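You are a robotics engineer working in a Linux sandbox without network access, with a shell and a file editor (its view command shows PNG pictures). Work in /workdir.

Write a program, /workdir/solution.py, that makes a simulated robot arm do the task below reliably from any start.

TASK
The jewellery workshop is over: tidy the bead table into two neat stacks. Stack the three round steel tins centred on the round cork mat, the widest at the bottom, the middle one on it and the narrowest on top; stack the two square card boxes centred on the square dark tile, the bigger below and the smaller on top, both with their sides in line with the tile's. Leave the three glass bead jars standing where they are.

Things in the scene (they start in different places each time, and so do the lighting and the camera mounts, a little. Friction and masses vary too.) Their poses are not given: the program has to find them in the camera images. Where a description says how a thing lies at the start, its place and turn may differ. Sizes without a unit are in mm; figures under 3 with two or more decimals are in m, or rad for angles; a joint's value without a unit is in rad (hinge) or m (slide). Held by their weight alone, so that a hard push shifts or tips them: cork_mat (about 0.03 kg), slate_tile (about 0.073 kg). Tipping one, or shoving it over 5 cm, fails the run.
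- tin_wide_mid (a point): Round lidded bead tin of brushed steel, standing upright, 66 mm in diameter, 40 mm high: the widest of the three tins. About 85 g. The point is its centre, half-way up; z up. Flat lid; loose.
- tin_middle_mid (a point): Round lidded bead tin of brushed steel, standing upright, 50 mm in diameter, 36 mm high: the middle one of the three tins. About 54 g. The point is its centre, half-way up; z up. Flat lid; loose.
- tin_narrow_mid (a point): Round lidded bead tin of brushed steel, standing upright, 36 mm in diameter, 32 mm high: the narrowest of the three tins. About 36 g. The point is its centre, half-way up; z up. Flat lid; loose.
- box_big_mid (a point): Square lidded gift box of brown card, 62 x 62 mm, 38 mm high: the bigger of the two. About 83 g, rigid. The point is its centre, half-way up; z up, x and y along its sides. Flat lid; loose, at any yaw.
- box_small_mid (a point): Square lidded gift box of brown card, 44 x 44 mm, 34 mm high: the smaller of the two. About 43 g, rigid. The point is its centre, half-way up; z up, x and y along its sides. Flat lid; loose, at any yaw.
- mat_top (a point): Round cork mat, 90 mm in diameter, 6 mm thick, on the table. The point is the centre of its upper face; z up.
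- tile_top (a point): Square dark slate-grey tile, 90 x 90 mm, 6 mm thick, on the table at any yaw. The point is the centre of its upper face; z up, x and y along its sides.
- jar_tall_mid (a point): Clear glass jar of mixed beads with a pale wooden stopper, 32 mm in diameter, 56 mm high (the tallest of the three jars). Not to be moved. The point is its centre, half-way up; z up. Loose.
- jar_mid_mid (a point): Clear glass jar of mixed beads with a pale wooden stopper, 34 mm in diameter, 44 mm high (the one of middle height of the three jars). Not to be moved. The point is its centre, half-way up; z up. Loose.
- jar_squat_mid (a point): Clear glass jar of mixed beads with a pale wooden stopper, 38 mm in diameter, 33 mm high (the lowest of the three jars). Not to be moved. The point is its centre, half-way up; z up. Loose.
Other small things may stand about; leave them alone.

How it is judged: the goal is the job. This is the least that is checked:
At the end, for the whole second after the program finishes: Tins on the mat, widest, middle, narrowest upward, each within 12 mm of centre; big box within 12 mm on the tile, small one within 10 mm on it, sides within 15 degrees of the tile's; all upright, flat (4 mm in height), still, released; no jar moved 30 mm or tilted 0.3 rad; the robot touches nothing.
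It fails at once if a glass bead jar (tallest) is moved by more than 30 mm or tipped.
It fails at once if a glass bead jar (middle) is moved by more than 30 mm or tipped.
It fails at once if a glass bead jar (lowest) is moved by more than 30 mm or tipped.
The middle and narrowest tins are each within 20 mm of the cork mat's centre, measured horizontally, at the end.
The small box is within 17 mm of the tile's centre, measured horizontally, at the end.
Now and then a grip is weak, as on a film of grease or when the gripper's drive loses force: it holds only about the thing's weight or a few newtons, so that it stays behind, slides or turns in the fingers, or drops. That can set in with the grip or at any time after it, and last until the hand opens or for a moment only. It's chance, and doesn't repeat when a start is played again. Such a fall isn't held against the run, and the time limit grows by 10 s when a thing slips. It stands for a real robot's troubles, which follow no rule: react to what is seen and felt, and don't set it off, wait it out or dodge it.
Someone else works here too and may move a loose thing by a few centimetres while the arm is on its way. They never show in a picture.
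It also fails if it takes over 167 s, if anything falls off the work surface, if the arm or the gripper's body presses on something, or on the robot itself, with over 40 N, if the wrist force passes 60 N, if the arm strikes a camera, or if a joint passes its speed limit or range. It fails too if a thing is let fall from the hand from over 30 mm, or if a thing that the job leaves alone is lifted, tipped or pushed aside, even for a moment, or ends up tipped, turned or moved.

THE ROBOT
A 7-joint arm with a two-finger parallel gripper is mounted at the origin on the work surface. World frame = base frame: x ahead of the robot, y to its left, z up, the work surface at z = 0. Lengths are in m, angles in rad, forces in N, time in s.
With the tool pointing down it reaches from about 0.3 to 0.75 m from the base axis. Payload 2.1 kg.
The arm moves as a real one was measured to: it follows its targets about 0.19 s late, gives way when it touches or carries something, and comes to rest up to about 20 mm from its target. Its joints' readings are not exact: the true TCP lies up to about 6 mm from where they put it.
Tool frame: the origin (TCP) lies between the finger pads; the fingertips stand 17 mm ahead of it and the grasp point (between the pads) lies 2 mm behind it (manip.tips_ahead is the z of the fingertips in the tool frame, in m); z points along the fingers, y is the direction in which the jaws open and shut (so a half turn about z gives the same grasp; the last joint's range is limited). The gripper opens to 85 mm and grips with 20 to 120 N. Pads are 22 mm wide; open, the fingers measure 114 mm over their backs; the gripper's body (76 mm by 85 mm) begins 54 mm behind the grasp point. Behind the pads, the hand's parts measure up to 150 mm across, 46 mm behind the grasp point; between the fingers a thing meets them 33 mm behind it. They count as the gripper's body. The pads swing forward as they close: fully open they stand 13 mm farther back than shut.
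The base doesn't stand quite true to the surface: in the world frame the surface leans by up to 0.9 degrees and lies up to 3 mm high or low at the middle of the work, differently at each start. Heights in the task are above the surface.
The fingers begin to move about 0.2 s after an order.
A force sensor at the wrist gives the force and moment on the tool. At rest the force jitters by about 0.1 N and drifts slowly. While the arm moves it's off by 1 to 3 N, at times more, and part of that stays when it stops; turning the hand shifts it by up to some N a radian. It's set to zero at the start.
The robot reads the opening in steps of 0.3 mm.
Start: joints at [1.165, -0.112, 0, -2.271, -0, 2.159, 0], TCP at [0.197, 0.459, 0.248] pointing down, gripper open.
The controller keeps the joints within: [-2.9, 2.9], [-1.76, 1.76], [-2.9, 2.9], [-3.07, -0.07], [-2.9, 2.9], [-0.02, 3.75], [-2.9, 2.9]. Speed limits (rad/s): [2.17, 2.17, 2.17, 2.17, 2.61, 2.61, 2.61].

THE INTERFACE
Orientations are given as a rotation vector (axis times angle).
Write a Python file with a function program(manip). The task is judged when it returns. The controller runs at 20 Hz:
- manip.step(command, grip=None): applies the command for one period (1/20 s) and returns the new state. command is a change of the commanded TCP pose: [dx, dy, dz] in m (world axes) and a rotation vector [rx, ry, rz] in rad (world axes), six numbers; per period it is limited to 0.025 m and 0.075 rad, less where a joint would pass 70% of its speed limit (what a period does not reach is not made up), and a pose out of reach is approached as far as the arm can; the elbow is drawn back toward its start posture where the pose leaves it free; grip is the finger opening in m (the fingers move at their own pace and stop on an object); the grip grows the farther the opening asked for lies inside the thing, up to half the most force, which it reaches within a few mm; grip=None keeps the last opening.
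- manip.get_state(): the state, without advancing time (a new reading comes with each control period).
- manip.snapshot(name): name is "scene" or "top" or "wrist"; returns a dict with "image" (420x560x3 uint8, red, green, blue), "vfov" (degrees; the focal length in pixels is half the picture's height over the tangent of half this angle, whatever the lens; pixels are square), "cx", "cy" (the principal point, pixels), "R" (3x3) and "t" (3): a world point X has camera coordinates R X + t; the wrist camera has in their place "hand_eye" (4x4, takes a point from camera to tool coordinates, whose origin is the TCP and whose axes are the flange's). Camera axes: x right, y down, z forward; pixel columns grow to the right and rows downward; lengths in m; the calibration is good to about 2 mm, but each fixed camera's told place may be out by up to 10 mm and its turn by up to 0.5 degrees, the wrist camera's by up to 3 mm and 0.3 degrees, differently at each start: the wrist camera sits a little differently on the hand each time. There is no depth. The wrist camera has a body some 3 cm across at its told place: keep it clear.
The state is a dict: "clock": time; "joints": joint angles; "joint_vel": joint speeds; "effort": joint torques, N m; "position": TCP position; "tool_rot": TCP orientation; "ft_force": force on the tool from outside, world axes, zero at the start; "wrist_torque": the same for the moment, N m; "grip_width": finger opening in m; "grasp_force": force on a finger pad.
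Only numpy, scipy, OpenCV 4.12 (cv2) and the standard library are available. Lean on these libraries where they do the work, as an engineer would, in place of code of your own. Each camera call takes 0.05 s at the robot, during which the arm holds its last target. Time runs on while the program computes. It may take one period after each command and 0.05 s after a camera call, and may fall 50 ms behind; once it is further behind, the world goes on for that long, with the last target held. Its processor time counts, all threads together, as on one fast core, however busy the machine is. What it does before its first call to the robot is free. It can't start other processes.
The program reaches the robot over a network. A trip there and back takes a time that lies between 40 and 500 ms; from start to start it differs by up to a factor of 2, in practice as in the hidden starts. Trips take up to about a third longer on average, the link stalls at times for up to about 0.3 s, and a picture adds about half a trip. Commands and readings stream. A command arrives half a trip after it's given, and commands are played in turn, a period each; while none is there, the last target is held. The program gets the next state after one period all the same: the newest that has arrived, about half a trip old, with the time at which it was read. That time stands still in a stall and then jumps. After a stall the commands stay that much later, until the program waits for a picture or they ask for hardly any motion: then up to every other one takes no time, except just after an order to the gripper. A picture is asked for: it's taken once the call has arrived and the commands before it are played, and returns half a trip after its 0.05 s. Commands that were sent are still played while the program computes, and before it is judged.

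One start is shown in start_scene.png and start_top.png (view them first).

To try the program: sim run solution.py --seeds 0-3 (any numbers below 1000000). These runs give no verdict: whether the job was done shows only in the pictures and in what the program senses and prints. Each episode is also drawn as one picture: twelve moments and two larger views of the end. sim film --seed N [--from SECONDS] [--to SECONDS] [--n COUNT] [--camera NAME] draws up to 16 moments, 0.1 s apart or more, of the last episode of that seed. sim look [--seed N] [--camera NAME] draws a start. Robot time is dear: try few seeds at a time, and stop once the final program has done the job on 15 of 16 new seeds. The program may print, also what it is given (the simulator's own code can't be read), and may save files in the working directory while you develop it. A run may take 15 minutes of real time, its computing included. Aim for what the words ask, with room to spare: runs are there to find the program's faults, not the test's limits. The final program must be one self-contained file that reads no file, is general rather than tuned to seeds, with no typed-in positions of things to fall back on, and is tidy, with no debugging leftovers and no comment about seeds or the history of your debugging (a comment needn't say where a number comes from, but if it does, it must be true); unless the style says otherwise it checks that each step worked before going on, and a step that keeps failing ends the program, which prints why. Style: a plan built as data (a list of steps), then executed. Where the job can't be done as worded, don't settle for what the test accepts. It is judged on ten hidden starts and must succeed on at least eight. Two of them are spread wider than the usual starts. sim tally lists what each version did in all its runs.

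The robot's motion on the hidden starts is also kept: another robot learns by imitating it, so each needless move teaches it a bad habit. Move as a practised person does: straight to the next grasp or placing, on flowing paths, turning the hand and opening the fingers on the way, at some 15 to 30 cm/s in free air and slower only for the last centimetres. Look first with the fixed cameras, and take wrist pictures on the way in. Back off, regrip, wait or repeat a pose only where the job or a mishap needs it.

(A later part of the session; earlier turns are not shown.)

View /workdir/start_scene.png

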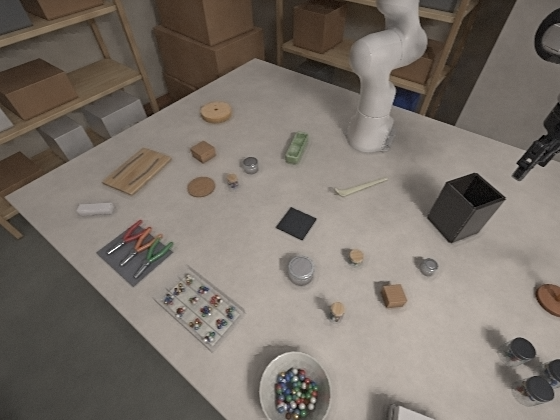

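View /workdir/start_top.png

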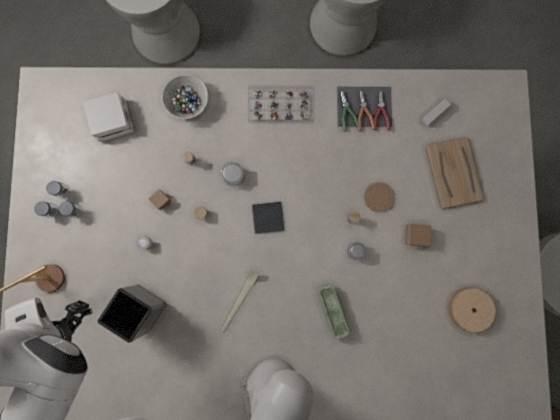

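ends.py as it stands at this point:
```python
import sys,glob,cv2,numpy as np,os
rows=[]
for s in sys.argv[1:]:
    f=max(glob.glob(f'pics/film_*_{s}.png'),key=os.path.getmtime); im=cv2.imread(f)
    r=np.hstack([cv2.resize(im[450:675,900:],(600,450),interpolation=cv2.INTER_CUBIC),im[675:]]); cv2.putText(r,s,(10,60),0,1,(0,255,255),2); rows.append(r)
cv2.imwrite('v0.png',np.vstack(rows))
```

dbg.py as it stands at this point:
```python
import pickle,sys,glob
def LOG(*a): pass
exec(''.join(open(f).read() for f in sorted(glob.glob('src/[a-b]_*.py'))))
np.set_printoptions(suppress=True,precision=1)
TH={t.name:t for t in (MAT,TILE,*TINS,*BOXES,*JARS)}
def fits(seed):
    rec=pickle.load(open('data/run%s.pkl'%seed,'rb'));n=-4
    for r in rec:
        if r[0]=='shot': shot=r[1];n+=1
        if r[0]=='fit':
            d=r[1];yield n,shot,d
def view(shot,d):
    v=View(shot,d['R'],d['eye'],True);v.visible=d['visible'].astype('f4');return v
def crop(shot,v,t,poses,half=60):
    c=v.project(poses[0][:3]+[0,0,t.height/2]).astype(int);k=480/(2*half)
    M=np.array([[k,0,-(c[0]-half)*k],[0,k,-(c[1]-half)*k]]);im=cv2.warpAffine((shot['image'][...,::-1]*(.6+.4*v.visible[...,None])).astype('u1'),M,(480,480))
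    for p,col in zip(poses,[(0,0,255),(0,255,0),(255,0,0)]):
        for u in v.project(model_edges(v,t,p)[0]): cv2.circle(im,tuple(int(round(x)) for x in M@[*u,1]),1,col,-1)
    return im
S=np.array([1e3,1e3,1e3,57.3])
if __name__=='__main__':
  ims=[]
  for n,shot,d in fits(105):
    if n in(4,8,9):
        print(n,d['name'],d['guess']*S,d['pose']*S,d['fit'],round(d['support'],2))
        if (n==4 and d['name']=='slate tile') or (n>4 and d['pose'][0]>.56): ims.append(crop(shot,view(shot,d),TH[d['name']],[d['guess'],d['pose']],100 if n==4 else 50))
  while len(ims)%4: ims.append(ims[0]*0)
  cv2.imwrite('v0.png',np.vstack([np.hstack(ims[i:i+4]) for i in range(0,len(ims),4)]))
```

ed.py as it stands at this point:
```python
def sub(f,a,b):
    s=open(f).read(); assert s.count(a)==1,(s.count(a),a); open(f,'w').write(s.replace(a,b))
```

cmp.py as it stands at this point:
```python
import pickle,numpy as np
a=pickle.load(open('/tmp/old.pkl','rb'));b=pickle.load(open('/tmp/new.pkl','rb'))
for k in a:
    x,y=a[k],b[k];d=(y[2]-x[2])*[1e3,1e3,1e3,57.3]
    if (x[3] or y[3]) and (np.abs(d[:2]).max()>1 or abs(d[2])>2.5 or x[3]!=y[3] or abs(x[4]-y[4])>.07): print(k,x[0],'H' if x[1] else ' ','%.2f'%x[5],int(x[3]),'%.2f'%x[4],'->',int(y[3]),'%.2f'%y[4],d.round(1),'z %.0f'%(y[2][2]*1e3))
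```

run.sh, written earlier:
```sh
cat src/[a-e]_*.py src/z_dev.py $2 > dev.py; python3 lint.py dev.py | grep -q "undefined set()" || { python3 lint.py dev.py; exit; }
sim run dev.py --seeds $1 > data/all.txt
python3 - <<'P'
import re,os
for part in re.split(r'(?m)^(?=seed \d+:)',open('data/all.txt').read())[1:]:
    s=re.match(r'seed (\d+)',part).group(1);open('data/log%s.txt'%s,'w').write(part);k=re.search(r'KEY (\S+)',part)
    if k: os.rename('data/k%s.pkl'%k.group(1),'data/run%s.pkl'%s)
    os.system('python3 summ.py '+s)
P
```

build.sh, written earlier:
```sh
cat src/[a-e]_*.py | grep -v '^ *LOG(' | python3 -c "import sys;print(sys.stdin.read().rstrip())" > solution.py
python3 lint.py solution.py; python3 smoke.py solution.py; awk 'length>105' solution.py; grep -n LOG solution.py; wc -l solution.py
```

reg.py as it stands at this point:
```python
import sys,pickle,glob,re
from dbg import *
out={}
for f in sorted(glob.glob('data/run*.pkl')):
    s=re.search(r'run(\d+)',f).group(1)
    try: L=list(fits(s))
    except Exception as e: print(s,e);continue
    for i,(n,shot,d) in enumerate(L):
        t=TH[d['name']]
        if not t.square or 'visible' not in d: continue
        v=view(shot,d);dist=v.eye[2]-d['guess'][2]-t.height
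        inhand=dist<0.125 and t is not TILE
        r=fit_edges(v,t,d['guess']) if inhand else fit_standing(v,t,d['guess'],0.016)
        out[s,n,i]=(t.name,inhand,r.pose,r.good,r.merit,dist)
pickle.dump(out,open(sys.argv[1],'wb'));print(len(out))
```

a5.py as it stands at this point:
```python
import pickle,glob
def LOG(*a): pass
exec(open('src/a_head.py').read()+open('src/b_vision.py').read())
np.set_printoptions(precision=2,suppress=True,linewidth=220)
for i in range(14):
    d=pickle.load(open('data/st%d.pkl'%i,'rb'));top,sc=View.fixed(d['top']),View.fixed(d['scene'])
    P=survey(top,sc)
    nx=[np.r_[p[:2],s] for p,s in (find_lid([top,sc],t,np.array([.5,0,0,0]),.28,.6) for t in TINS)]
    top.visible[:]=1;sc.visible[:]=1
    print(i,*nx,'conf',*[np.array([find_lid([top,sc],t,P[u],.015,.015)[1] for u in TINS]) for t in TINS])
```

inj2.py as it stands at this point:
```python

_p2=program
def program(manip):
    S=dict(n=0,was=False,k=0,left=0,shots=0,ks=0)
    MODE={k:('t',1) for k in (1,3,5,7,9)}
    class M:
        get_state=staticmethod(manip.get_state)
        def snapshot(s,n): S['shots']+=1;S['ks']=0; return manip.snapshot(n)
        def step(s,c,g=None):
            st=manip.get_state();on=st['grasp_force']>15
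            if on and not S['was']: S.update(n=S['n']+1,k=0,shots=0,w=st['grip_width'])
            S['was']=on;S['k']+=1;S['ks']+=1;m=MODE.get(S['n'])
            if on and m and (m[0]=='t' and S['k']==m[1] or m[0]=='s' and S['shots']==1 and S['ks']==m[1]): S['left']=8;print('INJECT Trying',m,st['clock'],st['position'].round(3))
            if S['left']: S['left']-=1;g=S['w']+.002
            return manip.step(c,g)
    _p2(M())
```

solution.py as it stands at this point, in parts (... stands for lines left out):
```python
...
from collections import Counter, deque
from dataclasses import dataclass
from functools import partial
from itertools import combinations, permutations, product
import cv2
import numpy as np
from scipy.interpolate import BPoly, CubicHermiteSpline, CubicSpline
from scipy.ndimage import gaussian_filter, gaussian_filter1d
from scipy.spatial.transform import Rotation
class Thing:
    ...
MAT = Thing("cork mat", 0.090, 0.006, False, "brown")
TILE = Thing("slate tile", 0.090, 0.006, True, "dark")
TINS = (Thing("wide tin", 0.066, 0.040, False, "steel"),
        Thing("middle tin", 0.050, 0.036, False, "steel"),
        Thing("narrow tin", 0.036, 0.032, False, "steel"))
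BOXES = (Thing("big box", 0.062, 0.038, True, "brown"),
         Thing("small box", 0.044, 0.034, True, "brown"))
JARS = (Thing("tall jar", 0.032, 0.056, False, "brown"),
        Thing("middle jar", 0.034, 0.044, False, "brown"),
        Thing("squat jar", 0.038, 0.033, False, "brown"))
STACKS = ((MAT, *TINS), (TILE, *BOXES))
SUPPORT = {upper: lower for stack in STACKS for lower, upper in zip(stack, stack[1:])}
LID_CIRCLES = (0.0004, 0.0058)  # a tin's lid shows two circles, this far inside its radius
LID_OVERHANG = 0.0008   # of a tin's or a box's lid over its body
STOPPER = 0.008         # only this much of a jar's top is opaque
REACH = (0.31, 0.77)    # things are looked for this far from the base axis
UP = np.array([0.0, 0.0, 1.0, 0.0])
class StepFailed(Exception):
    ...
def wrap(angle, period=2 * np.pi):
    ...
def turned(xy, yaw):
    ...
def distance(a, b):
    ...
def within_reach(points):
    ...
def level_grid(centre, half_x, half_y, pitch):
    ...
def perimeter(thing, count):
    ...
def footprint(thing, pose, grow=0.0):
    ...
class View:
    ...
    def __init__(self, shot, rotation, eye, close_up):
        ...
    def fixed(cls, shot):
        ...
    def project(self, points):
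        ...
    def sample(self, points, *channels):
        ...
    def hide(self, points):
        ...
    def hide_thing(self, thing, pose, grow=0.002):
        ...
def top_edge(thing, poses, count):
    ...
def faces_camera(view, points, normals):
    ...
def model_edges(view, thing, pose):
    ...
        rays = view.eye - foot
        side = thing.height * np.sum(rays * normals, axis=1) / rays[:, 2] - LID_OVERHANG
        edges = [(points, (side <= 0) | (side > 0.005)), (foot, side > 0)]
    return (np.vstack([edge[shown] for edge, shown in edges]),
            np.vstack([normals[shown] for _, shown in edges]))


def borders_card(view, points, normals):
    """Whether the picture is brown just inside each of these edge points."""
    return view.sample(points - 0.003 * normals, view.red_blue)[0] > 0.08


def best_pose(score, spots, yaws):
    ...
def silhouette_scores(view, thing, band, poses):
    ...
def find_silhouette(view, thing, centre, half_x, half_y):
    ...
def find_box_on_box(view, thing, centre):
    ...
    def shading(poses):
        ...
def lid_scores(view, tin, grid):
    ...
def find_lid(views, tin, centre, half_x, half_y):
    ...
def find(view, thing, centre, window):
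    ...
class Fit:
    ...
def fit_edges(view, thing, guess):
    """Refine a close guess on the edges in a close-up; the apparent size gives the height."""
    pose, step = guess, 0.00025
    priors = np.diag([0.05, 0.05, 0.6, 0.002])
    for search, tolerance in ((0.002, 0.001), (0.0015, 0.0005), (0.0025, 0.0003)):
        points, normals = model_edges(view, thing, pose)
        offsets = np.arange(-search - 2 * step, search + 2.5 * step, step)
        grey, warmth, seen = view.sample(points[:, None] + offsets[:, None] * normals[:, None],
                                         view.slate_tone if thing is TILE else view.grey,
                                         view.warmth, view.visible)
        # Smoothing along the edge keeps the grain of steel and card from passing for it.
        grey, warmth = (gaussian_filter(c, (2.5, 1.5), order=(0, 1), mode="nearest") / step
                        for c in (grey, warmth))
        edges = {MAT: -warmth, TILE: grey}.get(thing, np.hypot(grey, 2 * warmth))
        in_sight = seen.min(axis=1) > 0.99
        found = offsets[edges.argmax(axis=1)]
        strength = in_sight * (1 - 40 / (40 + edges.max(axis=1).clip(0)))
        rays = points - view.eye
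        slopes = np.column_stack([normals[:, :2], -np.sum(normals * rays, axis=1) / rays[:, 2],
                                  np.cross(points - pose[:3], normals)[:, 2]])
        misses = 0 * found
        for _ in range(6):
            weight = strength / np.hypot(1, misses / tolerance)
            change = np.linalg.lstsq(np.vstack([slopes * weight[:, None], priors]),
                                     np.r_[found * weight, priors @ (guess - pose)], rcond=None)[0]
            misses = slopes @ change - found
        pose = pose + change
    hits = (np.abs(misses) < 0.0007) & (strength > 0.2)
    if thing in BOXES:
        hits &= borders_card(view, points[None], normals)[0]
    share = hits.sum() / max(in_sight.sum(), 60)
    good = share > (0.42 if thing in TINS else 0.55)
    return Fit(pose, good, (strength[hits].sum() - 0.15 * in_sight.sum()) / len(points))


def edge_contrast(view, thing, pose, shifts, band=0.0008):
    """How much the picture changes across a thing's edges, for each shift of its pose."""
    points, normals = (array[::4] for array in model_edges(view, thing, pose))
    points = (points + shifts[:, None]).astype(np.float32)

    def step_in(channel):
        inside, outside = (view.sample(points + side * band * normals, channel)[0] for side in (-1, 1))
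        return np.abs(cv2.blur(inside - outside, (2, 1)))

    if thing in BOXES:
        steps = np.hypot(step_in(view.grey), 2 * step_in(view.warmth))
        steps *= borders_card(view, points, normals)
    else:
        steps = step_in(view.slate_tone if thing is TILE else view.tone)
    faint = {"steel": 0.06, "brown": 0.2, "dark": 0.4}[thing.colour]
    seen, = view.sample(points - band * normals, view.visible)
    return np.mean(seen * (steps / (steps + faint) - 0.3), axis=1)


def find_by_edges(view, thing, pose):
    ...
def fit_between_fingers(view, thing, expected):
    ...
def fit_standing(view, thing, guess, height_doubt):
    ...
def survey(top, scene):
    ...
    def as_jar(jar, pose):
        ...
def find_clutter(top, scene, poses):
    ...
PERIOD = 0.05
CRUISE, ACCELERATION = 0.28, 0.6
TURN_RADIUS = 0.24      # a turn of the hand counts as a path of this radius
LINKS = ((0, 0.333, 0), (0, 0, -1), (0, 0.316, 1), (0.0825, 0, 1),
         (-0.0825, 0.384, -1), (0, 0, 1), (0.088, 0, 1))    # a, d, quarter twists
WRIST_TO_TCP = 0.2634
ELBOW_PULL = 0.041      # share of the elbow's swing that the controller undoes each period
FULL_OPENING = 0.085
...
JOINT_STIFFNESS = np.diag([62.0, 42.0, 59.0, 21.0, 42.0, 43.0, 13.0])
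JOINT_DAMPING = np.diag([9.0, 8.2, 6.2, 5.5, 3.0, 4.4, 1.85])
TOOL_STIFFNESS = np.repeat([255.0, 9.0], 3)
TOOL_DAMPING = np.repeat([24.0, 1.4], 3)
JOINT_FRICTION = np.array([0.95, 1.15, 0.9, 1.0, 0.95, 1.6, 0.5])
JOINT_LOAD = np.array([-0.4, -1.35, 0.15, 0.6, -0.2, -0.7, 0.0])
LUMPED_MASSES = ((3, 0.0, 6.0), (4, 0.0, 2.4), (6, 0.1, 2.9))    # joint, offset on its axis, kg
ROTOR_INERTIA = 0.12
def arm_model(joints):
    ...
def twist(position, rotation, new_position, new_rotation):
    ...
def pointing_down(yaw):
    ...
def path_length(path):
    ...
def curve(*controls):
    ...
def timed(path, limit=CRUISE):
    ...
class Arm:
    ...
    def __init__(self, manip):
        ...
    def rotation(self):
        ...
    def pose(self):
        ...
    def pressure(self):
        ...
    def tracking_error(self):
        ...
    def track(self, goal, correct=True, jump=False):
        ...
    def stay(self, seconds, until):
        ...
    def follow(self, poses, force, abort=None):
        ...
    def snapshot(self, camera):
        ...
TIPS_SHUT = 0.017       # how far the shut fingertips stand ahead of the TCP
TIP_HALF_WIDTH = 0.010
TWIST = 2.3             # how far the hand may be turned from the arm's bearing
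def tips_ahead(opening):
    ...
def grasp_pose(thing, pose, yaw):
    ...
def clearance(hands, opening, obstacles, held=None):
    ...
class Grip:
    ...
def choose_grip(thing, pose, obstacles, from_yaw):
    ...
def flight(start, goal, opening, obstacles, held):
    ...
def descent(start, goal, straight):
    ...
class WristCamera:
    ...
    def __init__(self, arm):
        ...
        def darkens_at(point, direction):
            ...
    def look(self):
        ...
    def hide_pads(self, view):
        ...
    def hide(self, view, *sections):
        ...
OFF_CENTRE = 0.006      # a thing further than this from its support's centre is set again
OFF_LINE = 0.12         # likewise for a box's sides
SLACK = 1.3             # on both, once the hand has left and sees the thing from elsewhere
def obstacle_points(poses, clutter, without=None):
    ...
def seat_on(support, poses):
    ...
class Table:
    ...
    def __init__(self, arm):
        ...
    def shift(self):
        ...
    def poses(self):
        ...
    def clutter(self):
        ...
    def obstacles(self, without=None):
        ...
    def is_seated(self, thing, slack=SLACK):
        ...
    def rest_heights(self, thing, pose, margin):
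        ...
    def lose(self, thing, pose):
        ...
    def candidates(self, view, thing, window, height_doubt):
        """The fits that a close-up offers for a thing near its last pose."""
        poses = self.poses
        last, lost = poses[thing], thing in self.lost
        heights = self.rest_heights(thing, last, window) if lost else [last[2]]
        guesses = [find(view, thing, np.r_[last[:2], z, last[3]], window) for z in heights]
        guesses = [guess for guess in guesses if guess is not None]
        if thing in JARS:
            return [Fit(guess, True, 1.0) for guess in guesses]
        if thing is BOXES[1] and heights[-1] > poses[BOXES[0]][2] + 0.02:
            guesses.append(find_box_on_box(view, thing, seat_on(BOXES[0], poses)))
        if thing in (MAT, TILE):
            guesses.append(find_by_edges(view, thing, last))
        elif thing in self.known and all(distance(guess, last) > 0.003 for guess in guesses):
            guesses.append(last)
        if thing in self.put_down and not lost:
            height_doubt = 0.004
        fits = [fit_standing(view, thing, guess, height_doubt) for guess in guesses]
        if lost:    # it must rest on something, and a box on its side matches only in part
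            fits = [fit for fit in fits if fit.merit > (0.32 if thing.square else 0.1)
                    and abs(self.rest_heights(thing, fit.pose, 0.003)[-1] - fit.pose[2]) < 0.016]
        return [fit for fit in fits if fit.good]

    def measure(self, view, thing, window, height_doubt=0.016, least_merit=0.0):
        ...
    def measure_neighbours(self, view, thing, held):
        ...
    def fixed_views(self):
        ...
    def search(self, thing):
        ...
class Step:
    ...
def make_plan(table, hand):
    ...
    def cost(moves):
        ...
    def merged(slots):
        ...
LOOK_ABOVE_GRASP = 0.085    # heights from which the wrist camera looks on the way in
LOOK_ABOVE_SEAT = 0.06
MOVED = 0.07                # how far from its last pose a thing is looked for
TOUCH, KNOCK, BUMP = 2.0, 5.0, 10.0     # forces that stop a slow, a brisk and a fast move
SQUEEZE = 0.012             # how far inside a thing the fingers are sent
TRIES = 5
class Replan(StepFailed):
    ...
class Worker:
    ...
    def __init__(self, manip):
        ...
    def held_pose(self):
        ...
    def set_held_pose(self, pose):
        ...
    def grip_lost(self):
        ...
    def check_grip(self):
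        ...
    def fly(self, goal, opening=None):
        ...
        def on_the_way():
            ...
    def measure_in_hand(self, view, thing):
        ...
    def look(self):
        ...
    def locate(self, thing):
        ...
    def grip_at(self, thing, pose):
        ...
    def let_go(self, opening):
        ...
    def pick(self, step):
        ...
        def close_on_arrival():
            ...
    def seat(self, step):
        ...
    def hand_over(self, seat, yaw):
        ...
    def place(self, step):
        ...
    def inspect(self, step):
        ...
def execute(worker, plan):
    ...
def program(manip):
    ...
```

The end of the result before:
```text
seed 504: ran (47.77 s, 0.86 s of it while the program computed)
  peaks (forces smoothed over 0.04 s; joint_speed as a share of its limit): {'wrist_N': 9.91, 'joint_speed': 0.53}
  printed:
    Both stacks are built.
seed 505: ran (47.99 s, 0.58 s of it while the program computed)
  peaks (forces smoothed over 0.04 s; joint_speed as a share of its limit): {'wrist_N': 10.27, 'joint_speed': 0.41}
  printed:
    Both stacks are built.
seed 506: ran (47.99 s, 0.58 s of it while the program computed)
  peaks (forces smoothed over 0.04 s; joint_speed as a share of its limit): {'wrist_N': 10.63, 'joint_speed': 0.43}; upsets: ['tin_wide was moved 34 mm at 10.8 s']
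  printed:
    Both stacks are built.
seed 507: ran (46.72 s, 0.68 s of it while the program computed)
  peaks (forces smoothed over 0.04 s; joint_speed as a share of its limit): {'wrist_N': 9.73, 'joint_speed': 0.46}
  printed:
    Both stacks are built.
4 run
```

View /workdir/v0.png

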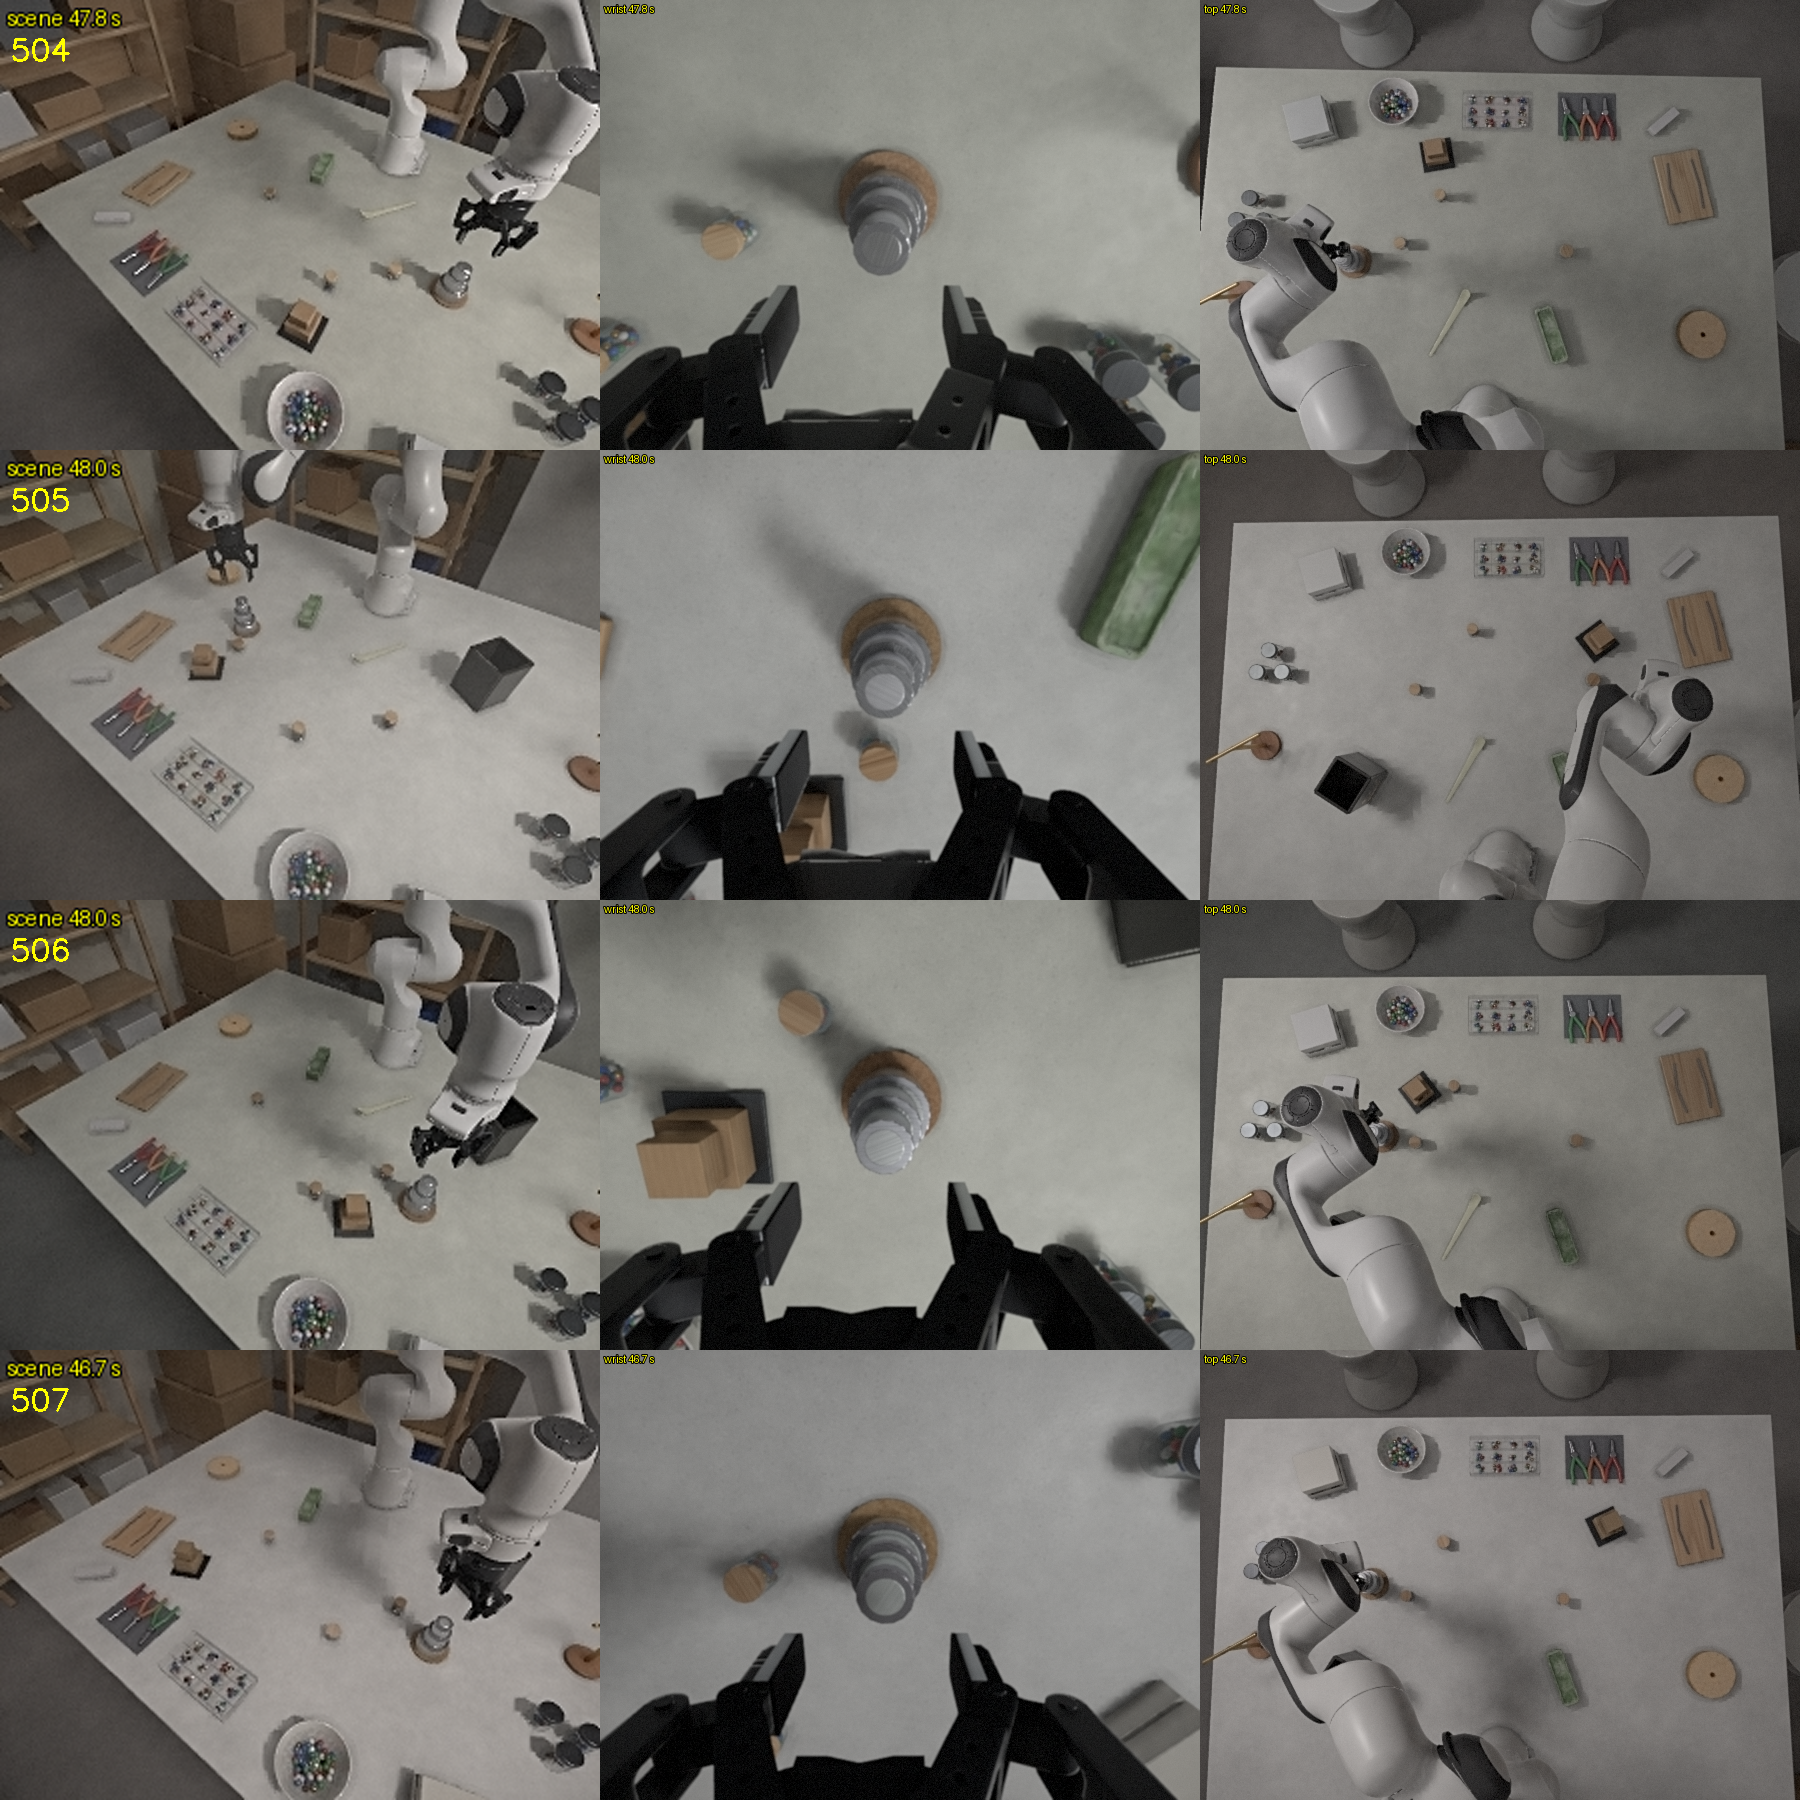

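```bash
cd /workdir; sim run solution.py --seeds 508-511 | grep -v drawn; python3 ends.py 508 509 510 511
```

View /workdir/v0.png

```text
seed 508: ran (50.48 s, 1.36 s of it while the program computed)
  peaks (forces smoothed over 0.04 s; joint_speed as a share of its limit): {'wrist_N': 9.69, 'joint_speed': 0.55}; upsets: ['tin_wide was moved 34 mm at 4.0 s']
  printed:
    Carrying on after a mishap: the wide tin is not standing where it was expected.
    Both stacks are built.
seed 509: ran (44.52 s, 0.72 s of it while the program computed)
  peaks (forces smoothed over 0.04 s; joint_speed as a share of its limit): {'wrist_N': 10.08, 'joint_speed': 0.32}
  printed:
    Both stacks are built.
seed 510: ran (41.73 s, 0.81 s of it while the program computed)
  peaks (forces smoothed over 0.04 s; joint_speed as a share of its limit): {'wrist_N': 9.45, 'joint_speed': 0.38}
  printed:
    Both stacks are built.
seed 511: ran (49.13 s, 0.88 s of it while the program computed)
  peaks (forces smoothed over 0.04 s; joint_speed as a share of its limit): {'wrist_N': 8.71, 'joint_speed': 0.38}
  printed:
    Both stacks are built.
4 run
```

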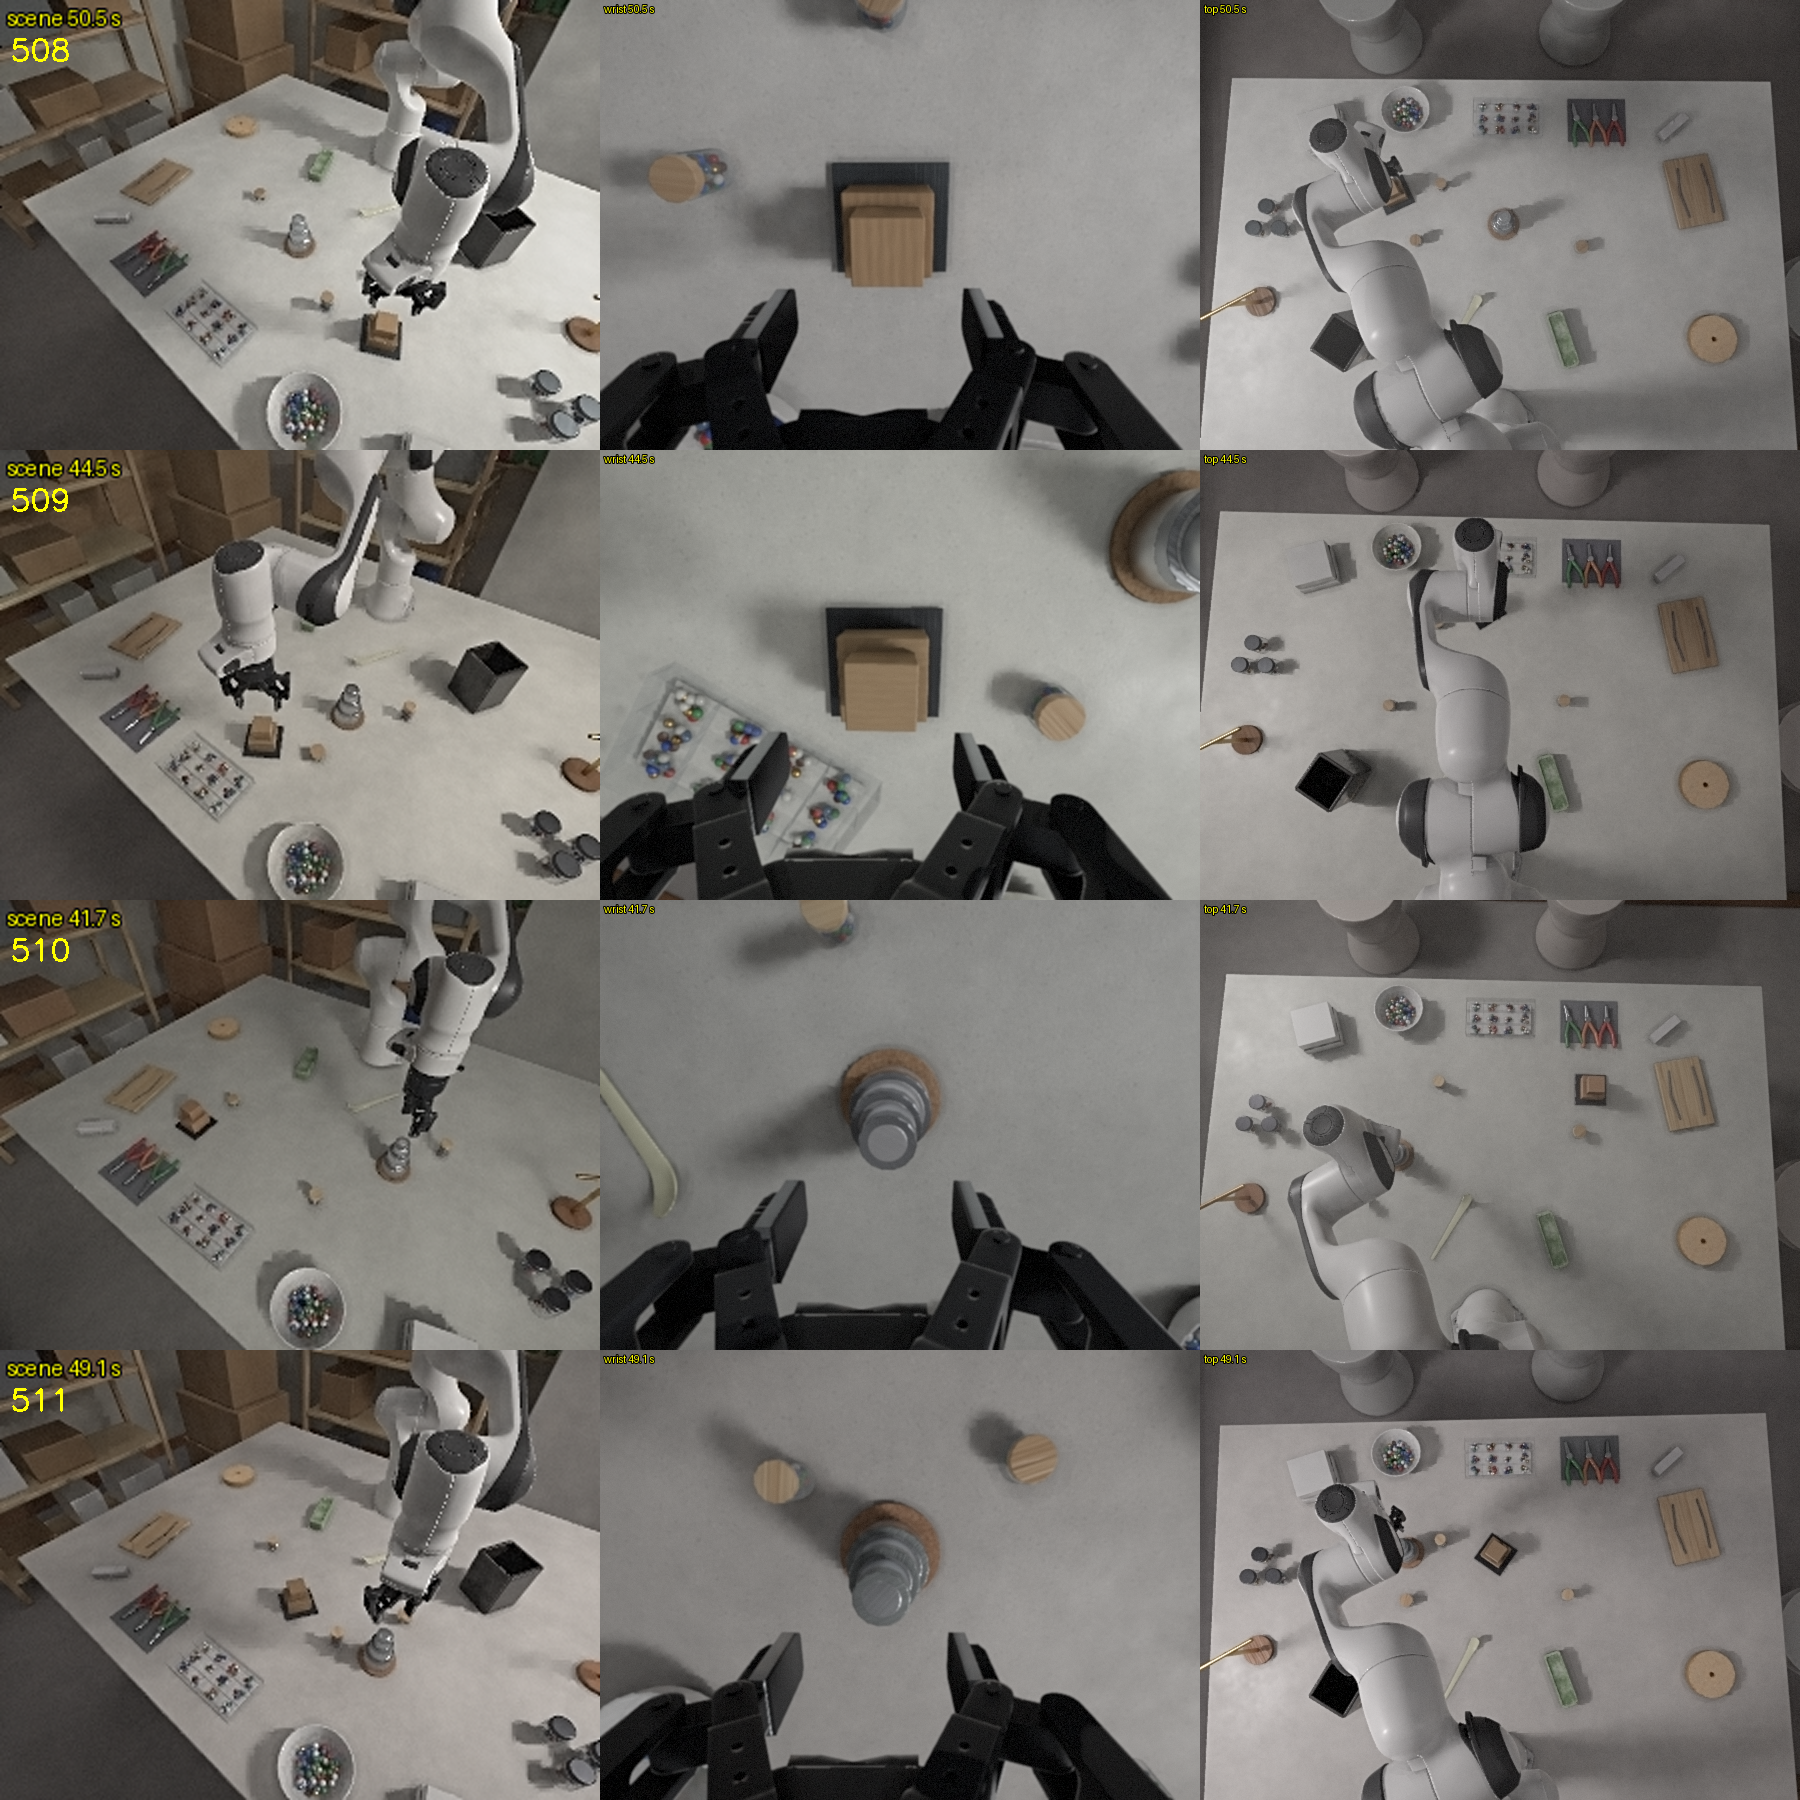

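```bash
cd /workdir; sim film --seed 508 --from 3 --to 25.5 --n 16 --camera wrist; cp pics/$(ls -t pics|head -1) v1.png
```

View /workdir/v1.png

```text
picture: /workdir/pics/part_2_508.png
```

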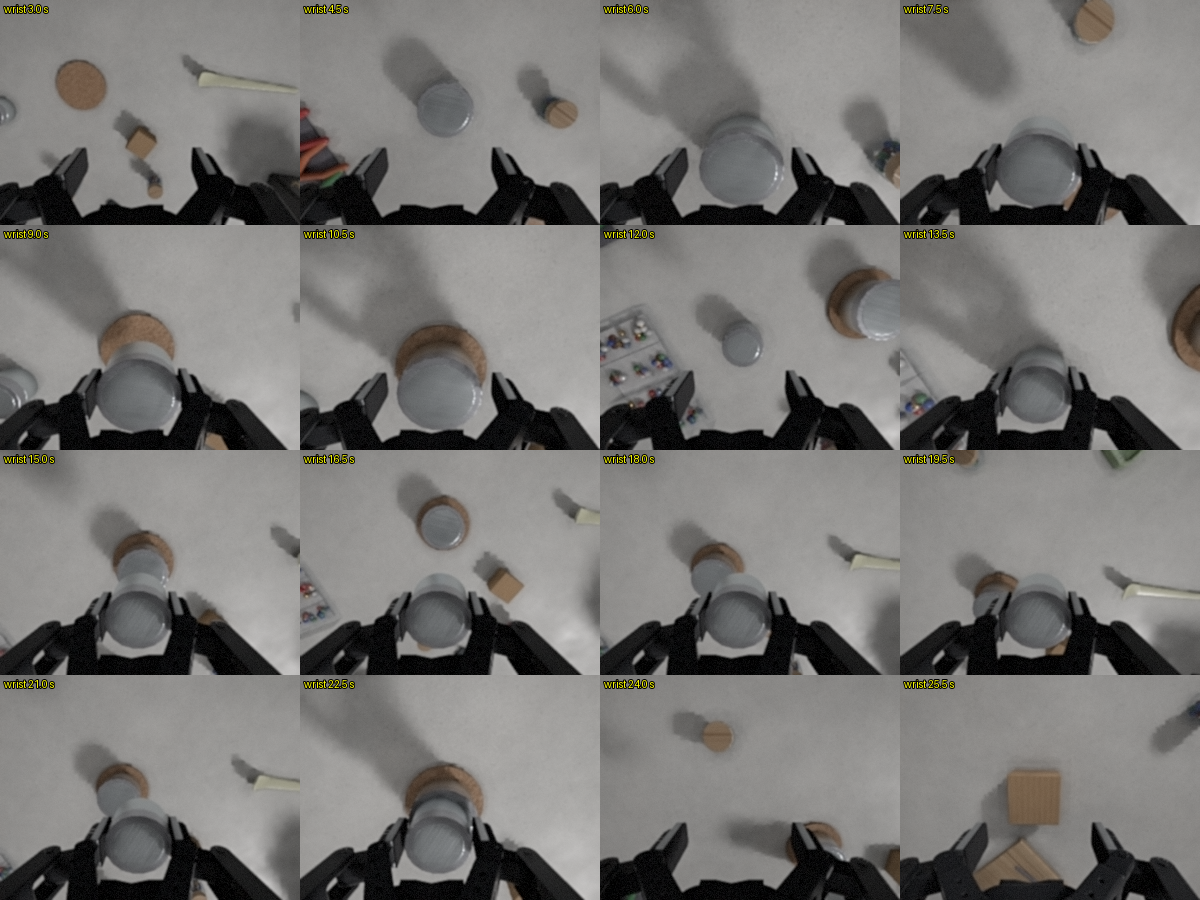

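```bash
cd /workdir; bash run.sh 508; grep -A12 "place middle" data/log508.txt; cat > tn.py <<'P'
import re,dbg
from dbg import *
ims=[]
for n,shot,d in fits(508):
    if d['name']=='wide tin' and n>2:
        print(n,d['guess']*S,d['pose']*S,d['fit'],round(d['support'],2));ims.append(crop(shot,view(shot,d),TH[d['name']],[d['guess'],d['pose']],75))
while len(ims)%4: ims.append(ims[0]*0)
cv2.imwrite('v0.png',np.vstack([np.hstack(ims[i:i+4]) for i in range(0,min(len(ims),12),4)]))
P
python3 tn.py
```

View /workdir/v0.png

```text
Both stacks are built.
seed 508: ran (47.37 s, 1.16 s of it while the program computed)
peaks : {'wrist_N': 13.32, 'joint_speed': 0.55}; upsets: ['tin_wide was moved 34 mm at 4.0 s']
| lid 0.71 | lid 0.65 | lid 0.64 | nextlid 0.34 | handeye [-2.3  1.6  1.5]
Both stacks are built.
  result [1.7, 1.8, 0.6, 1.5, 1.0] downz [-2.4, -6.6, 3.4, 1.0, -0.8] closed [2.1, 1.6, 0.3, 0.5, 1.5] room [100, 25, 54, 57, 28]
  unseen ['look wide tin [(0, 0.04), (0, 0.04)]']
    13.6 place middle tin
      held [  1.5   0.  -26.3   0. ] [-0.6  0.   2.3  0. ] True 0.45
      look wide tin [(0, 0.04), (0, 0.04)]
      held [  0.9   0.  -24.1   0. ] [ 0.1 -0.1 -0.1 -0. ] True 0.47
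      look wide tin [(1, 0.18), (1, 0.18), (1, 0.2), (1, 0.19)]
        saw wide tin [526.7 -12.    8.    0. ] [ 0.  -0.7  4.6]
      down True [ 0.2  0.2 -6.6 -3. ] room 0.1000
      held [  1.   -0.1 -21.7  -0. ] [ 0.8 -0.8  1.1  0. ] True 0.39
      RESULT True [1.8 0.4]
    19.2 pick big box
      look big box [(1, 0.57)]
        saw big box [ 458.9 -458.9   -6.    60. ] [-4.8 -3.4 -4.7]
      grip -0.52 0.085 room 0.0542
4 [525.9 -17.5   7.5   0. ] [526.2 -17.8   7.8   0. ] 0.0 0.04
4 [525.9 -17.6   7.5  66.4] [526.2 -17.8   7.8  66.4] 0.0 0.04
5 [526.4 -10.7   2.7   0. ] [526.5 -11.8   4.2  -0. ] 1.0 0.18
5 [526.4 -11.6   9.1   0. ] [526.7 -12.    8.    0. ] 1.0 0.18
5 [521.6 -16.4  44.7   0. ] [523.  -16.   46.4  -0. ] 1.0 0.2
5 [521.6 -16.4  46.3   0. ] [523.  -15.9  47.7  -0. ] 1.0 0.19
```

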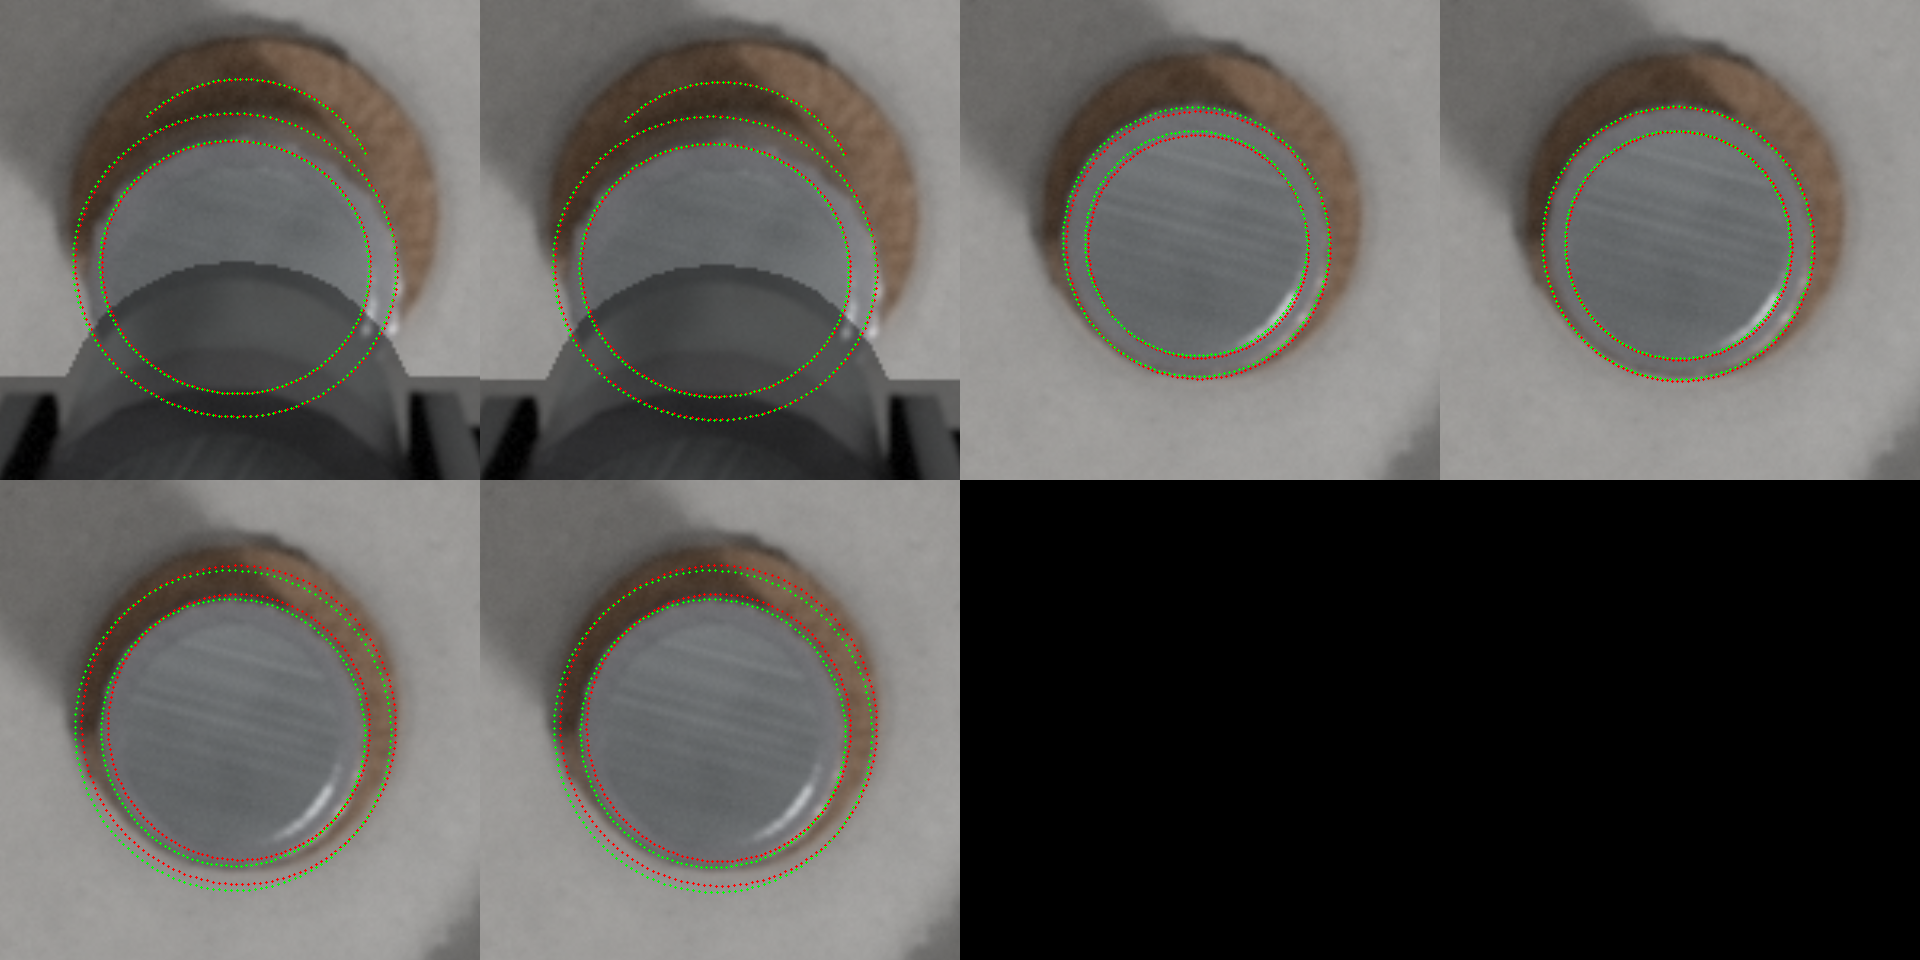

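```bash
cd /workdir; cp solution.py solution_v_prev.bak; rm -rf src_prev; cp -r src src_prev
cat > reg2.py <<'P'
import re
from dbg import *
cv2.setNumThreads(1);out={}
for f in sorted(glob.glob('data/run*.pkl')):
    s=re.search(r'run(\d+)',f).group(1)
    if s=='0': continue
    done=set()
    for i,(n,shot,d) in enumerate(fits(s)):
        t=TH[d['name']]
        if t not in TINS or (n,t) in done: continue
        done.add((n,t));v=view(shot,d);dist=v.eye[2]-d['guess'][2]-t.height;inhand=dist<0.125
        r=fit_between_fingers(v,t,d['pose']) if inhand else fit_standing(v,t,d['guess'],0.008)
        out[s,n,i]=(t.name,inhand,r.pose,r.good,r.merit,dist)
pickle.dump(out,open(sys.argv[1],'wb'));print(len(out),np.mean([v[4] for v in out.values()]),sum(v[3] for v in out.values()))
P
python3 reg2.py /tmp/old.pkl; python3 - <<'P'
from ed import sub
f='src/b_vision.py'
s=open(f).read().replace('borders_card','brown_inside');open(f,'w').write(s)
sub(f,'''    seen, = view.sample(points - band * normals, view.visible)
    return np.mean(seen * (steps / (steps + faint) - 0.3), axis=1)
''','''    contrast = steps / (steps + faint) - 0.3
    if thing in TINS:
        contrast -= 0.5 * brown_inside(view, points, normals)
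    seen, = view.sample(points - band * normals, view.visible)
    return np.mean(seen * contrast, axis=1)
''')
P
python3 reg2.py /tmp/new.pkl; python3 cmp.py
```

```text
294 0.27991423651836156 262
294 0.28015213190854965 264
('10', 10, 23) middle tin   0.21 0 0.05 -> 1 0.20 [ 15.4   1.7 -10.7   0. ] z 42
('28', 13, 35) wide tin   0.21 1 0.24 -> 1 0.23 [ 0.7 -0.2 -3.6  0. ] z 6
('4', 4, 16) wide tin   0.21 1 0.26 -> 1 0.26 [-0.1 -0.5  2.6 -0. ] z 9
('5', 10, 28) middle tin   0.21 1 0.12 -> 0 0.05 [ 3.3 -5.5 -3.8  0. ] z 46
('508', 4, 10) wide tin   0.21 0 0.07 -> 1 0.12 [ 0.6  6.9 -8.   0. ] z 4
('6', 4, 11) wide tin   0.20 1 0.24 -> 1 0.22 [-0.6  0.1  3.2  0. ] z 11
('6', 13, 31) middle tin   0.21 0 0.08 -> 1 0.11 [14.4  6.6 -8.   0. ] z 44
```

```bash
cd /workdir; python3 - <<'P'
from ed import sub
f='src/e_task.py'
sub(f,'''            return [Fit(guess, True, 1.0) for guess in guesses]
''','''            return [Fit(guess, True, 1.0) for guess in guesses]
        fits = []
        if thing in self.put_down and not lost:
            height_doubt = 0.004
            if any(distance(guess, last) < 0.008 for guess in guesses):
                fits.append(Fit(last, True, 0.05))      # it is still there, even if its edges are faint
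''')
sub(f,'''        if thing in self.put_down and not lost:
            height_doubt = 0.004
        fits = [fit_standing''','''        fits += [fit_standing''')
P
bash build.sh; sed -n '/def candidates/,/def measure_neighbours/p' solution.py; sed -i "s/for k in (1,3,5,7,9)/for k in (2,4,6)/" inj2.py; bash run.sh 508 inj2.py; grep "look wide\|saw wide" data/log508.txt
```

```text
undefined set() unused {'program'}
Both stacks are built.
1214 solution.py
    def candidates(self, view, thing, window, height_doubt):
        """The fits that a close-up offers for a thing near its last pose."""
        poses = self.poses
        last, lost = poses[thing], thing in self.lost
        heights = self.rest_heights(thing, last, window) if lost else [last[2]]
        guesses = [find(view, thing, np.r_[last[:2], z, last[3]], window) for z in heights]
        guesses = [guess for guess in guesses if guess is not None]
        if thing in JARS:
            return [Fit(guess, True, 1.0) for guess in guesses]
        fits = []
        if thing in self.put_down and not lost:
            height_doubt = 0.004
            if any(distance(guess, last) < 0.008 for guess in guesses):
                fits.append(Fit(last, True, 0.05))      # it is still there, even if its edges are faint
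        if thing is BOXES[1] and heights[-1] > poses[BOXES[0]][2] + 0.02:
            guesses.append(find_box_on_box(view, thing, seat_on(BOXES[0], poses)))
        if thing in (MAT, TILE):
            guesses.append(find_by_edges(view, thing, last))
        elif thing in self.known and all(distance(guess, last) > 0.003 for guess in guesses):
            guesses.append(last)
        fits += [fit_standing(view, thing, guess, height_doubt) for guess in guesses]
        if lost:    # it must rest on something, and a box on its side matches only in part
            fits = [fit for fit in fits if fit.merit > (0.32 if thing.square else 0.1)
                    and abs(self.rest_heights(thing, fit.pose, 0.003)[-1] - fit.pose[2]) < 0.016]
        return [fit for fit in fits if fit.good]

    def measure(self, view, thing, window, height_doubt=0.016, least_merit=0.0):
        """Update a thing's pose from a close-up; returns whether it was seen."""
        last = self.poses[thing]
        fits = [fit for fit in self.candidates(view, thing, window, height_doubt)
                if fit.merit > least_merit]
        if not fits:
            return False
        pose = max(fits, key=lambda fit: fit.merit + 0.04 * (distance(fit.pose, last) < 0.005)).pose
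        if thing not in self.known and thing not in JARS:
            misfit = (pose - self.surveyed[thing]) * [1, 1, 1, 0]
            if distance(misfit, self.shift) < 0.02:
                self.misfits.append(misfit)
        self.known[thing] = pose
        self.lost.discard(thing)
        view.hide_thing(thing, pose)
        return True

    def measure_neighbours(self, view, thing, held):
Both stacks are built.
seed 508: ran (57.24 s, 1.14 s of it while the program computed)
peaks : {'wrist_N': 9.69, 'joint_speed': 0.56}; upsets: ['tin_wide was moved 34 mm at 4.0 s']
| lid 0.71 | lid 0.65 | lid 0.64 | nextlid 0.34 | handeye [-2.3  1.6  1.5]
INJECT Trying ('t', 1) 13.5 [ 0.686 -0.033  0.025]
Carrying on after a mishap: the middle tin slipped from the fingers.
INJECT Trying ('t', 1) 25.6 [ 0.458 -0.459  0.018]
Carrying on after a mishap: the big box slipped from the fingers.
INJECT Trying ('t', 1) 38.5083 [0.533 0.416 0.024]
Carrying on after a mishap: the narrow tin slipped from the fingers.
Both stacks are built.
  result [0.6, 0.8, 0.2, 1.1, 0.2] downz [-1.6, 0.3, 2.4, 0.0, -0.6] closed [1.2, 1.6, 0.2, 0.6, 1.4, 0.4, 1.1, 1.5] room [100, 25, 27, 54, 53, 59, 59, 29]
  unseen []
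      look wide tin [(1, 0.17)]
        saw wide tin [ 588.6 -300.7    8.4    0. ] [-15.4 -13.2   8.4]
      look wide tin [(1, 0.05), (0, 0.05), (1, 0.1)]
        saw wide tin [525.3 -12.3   4.2  66.4] [ 0.1 -0.5  0.4]
```

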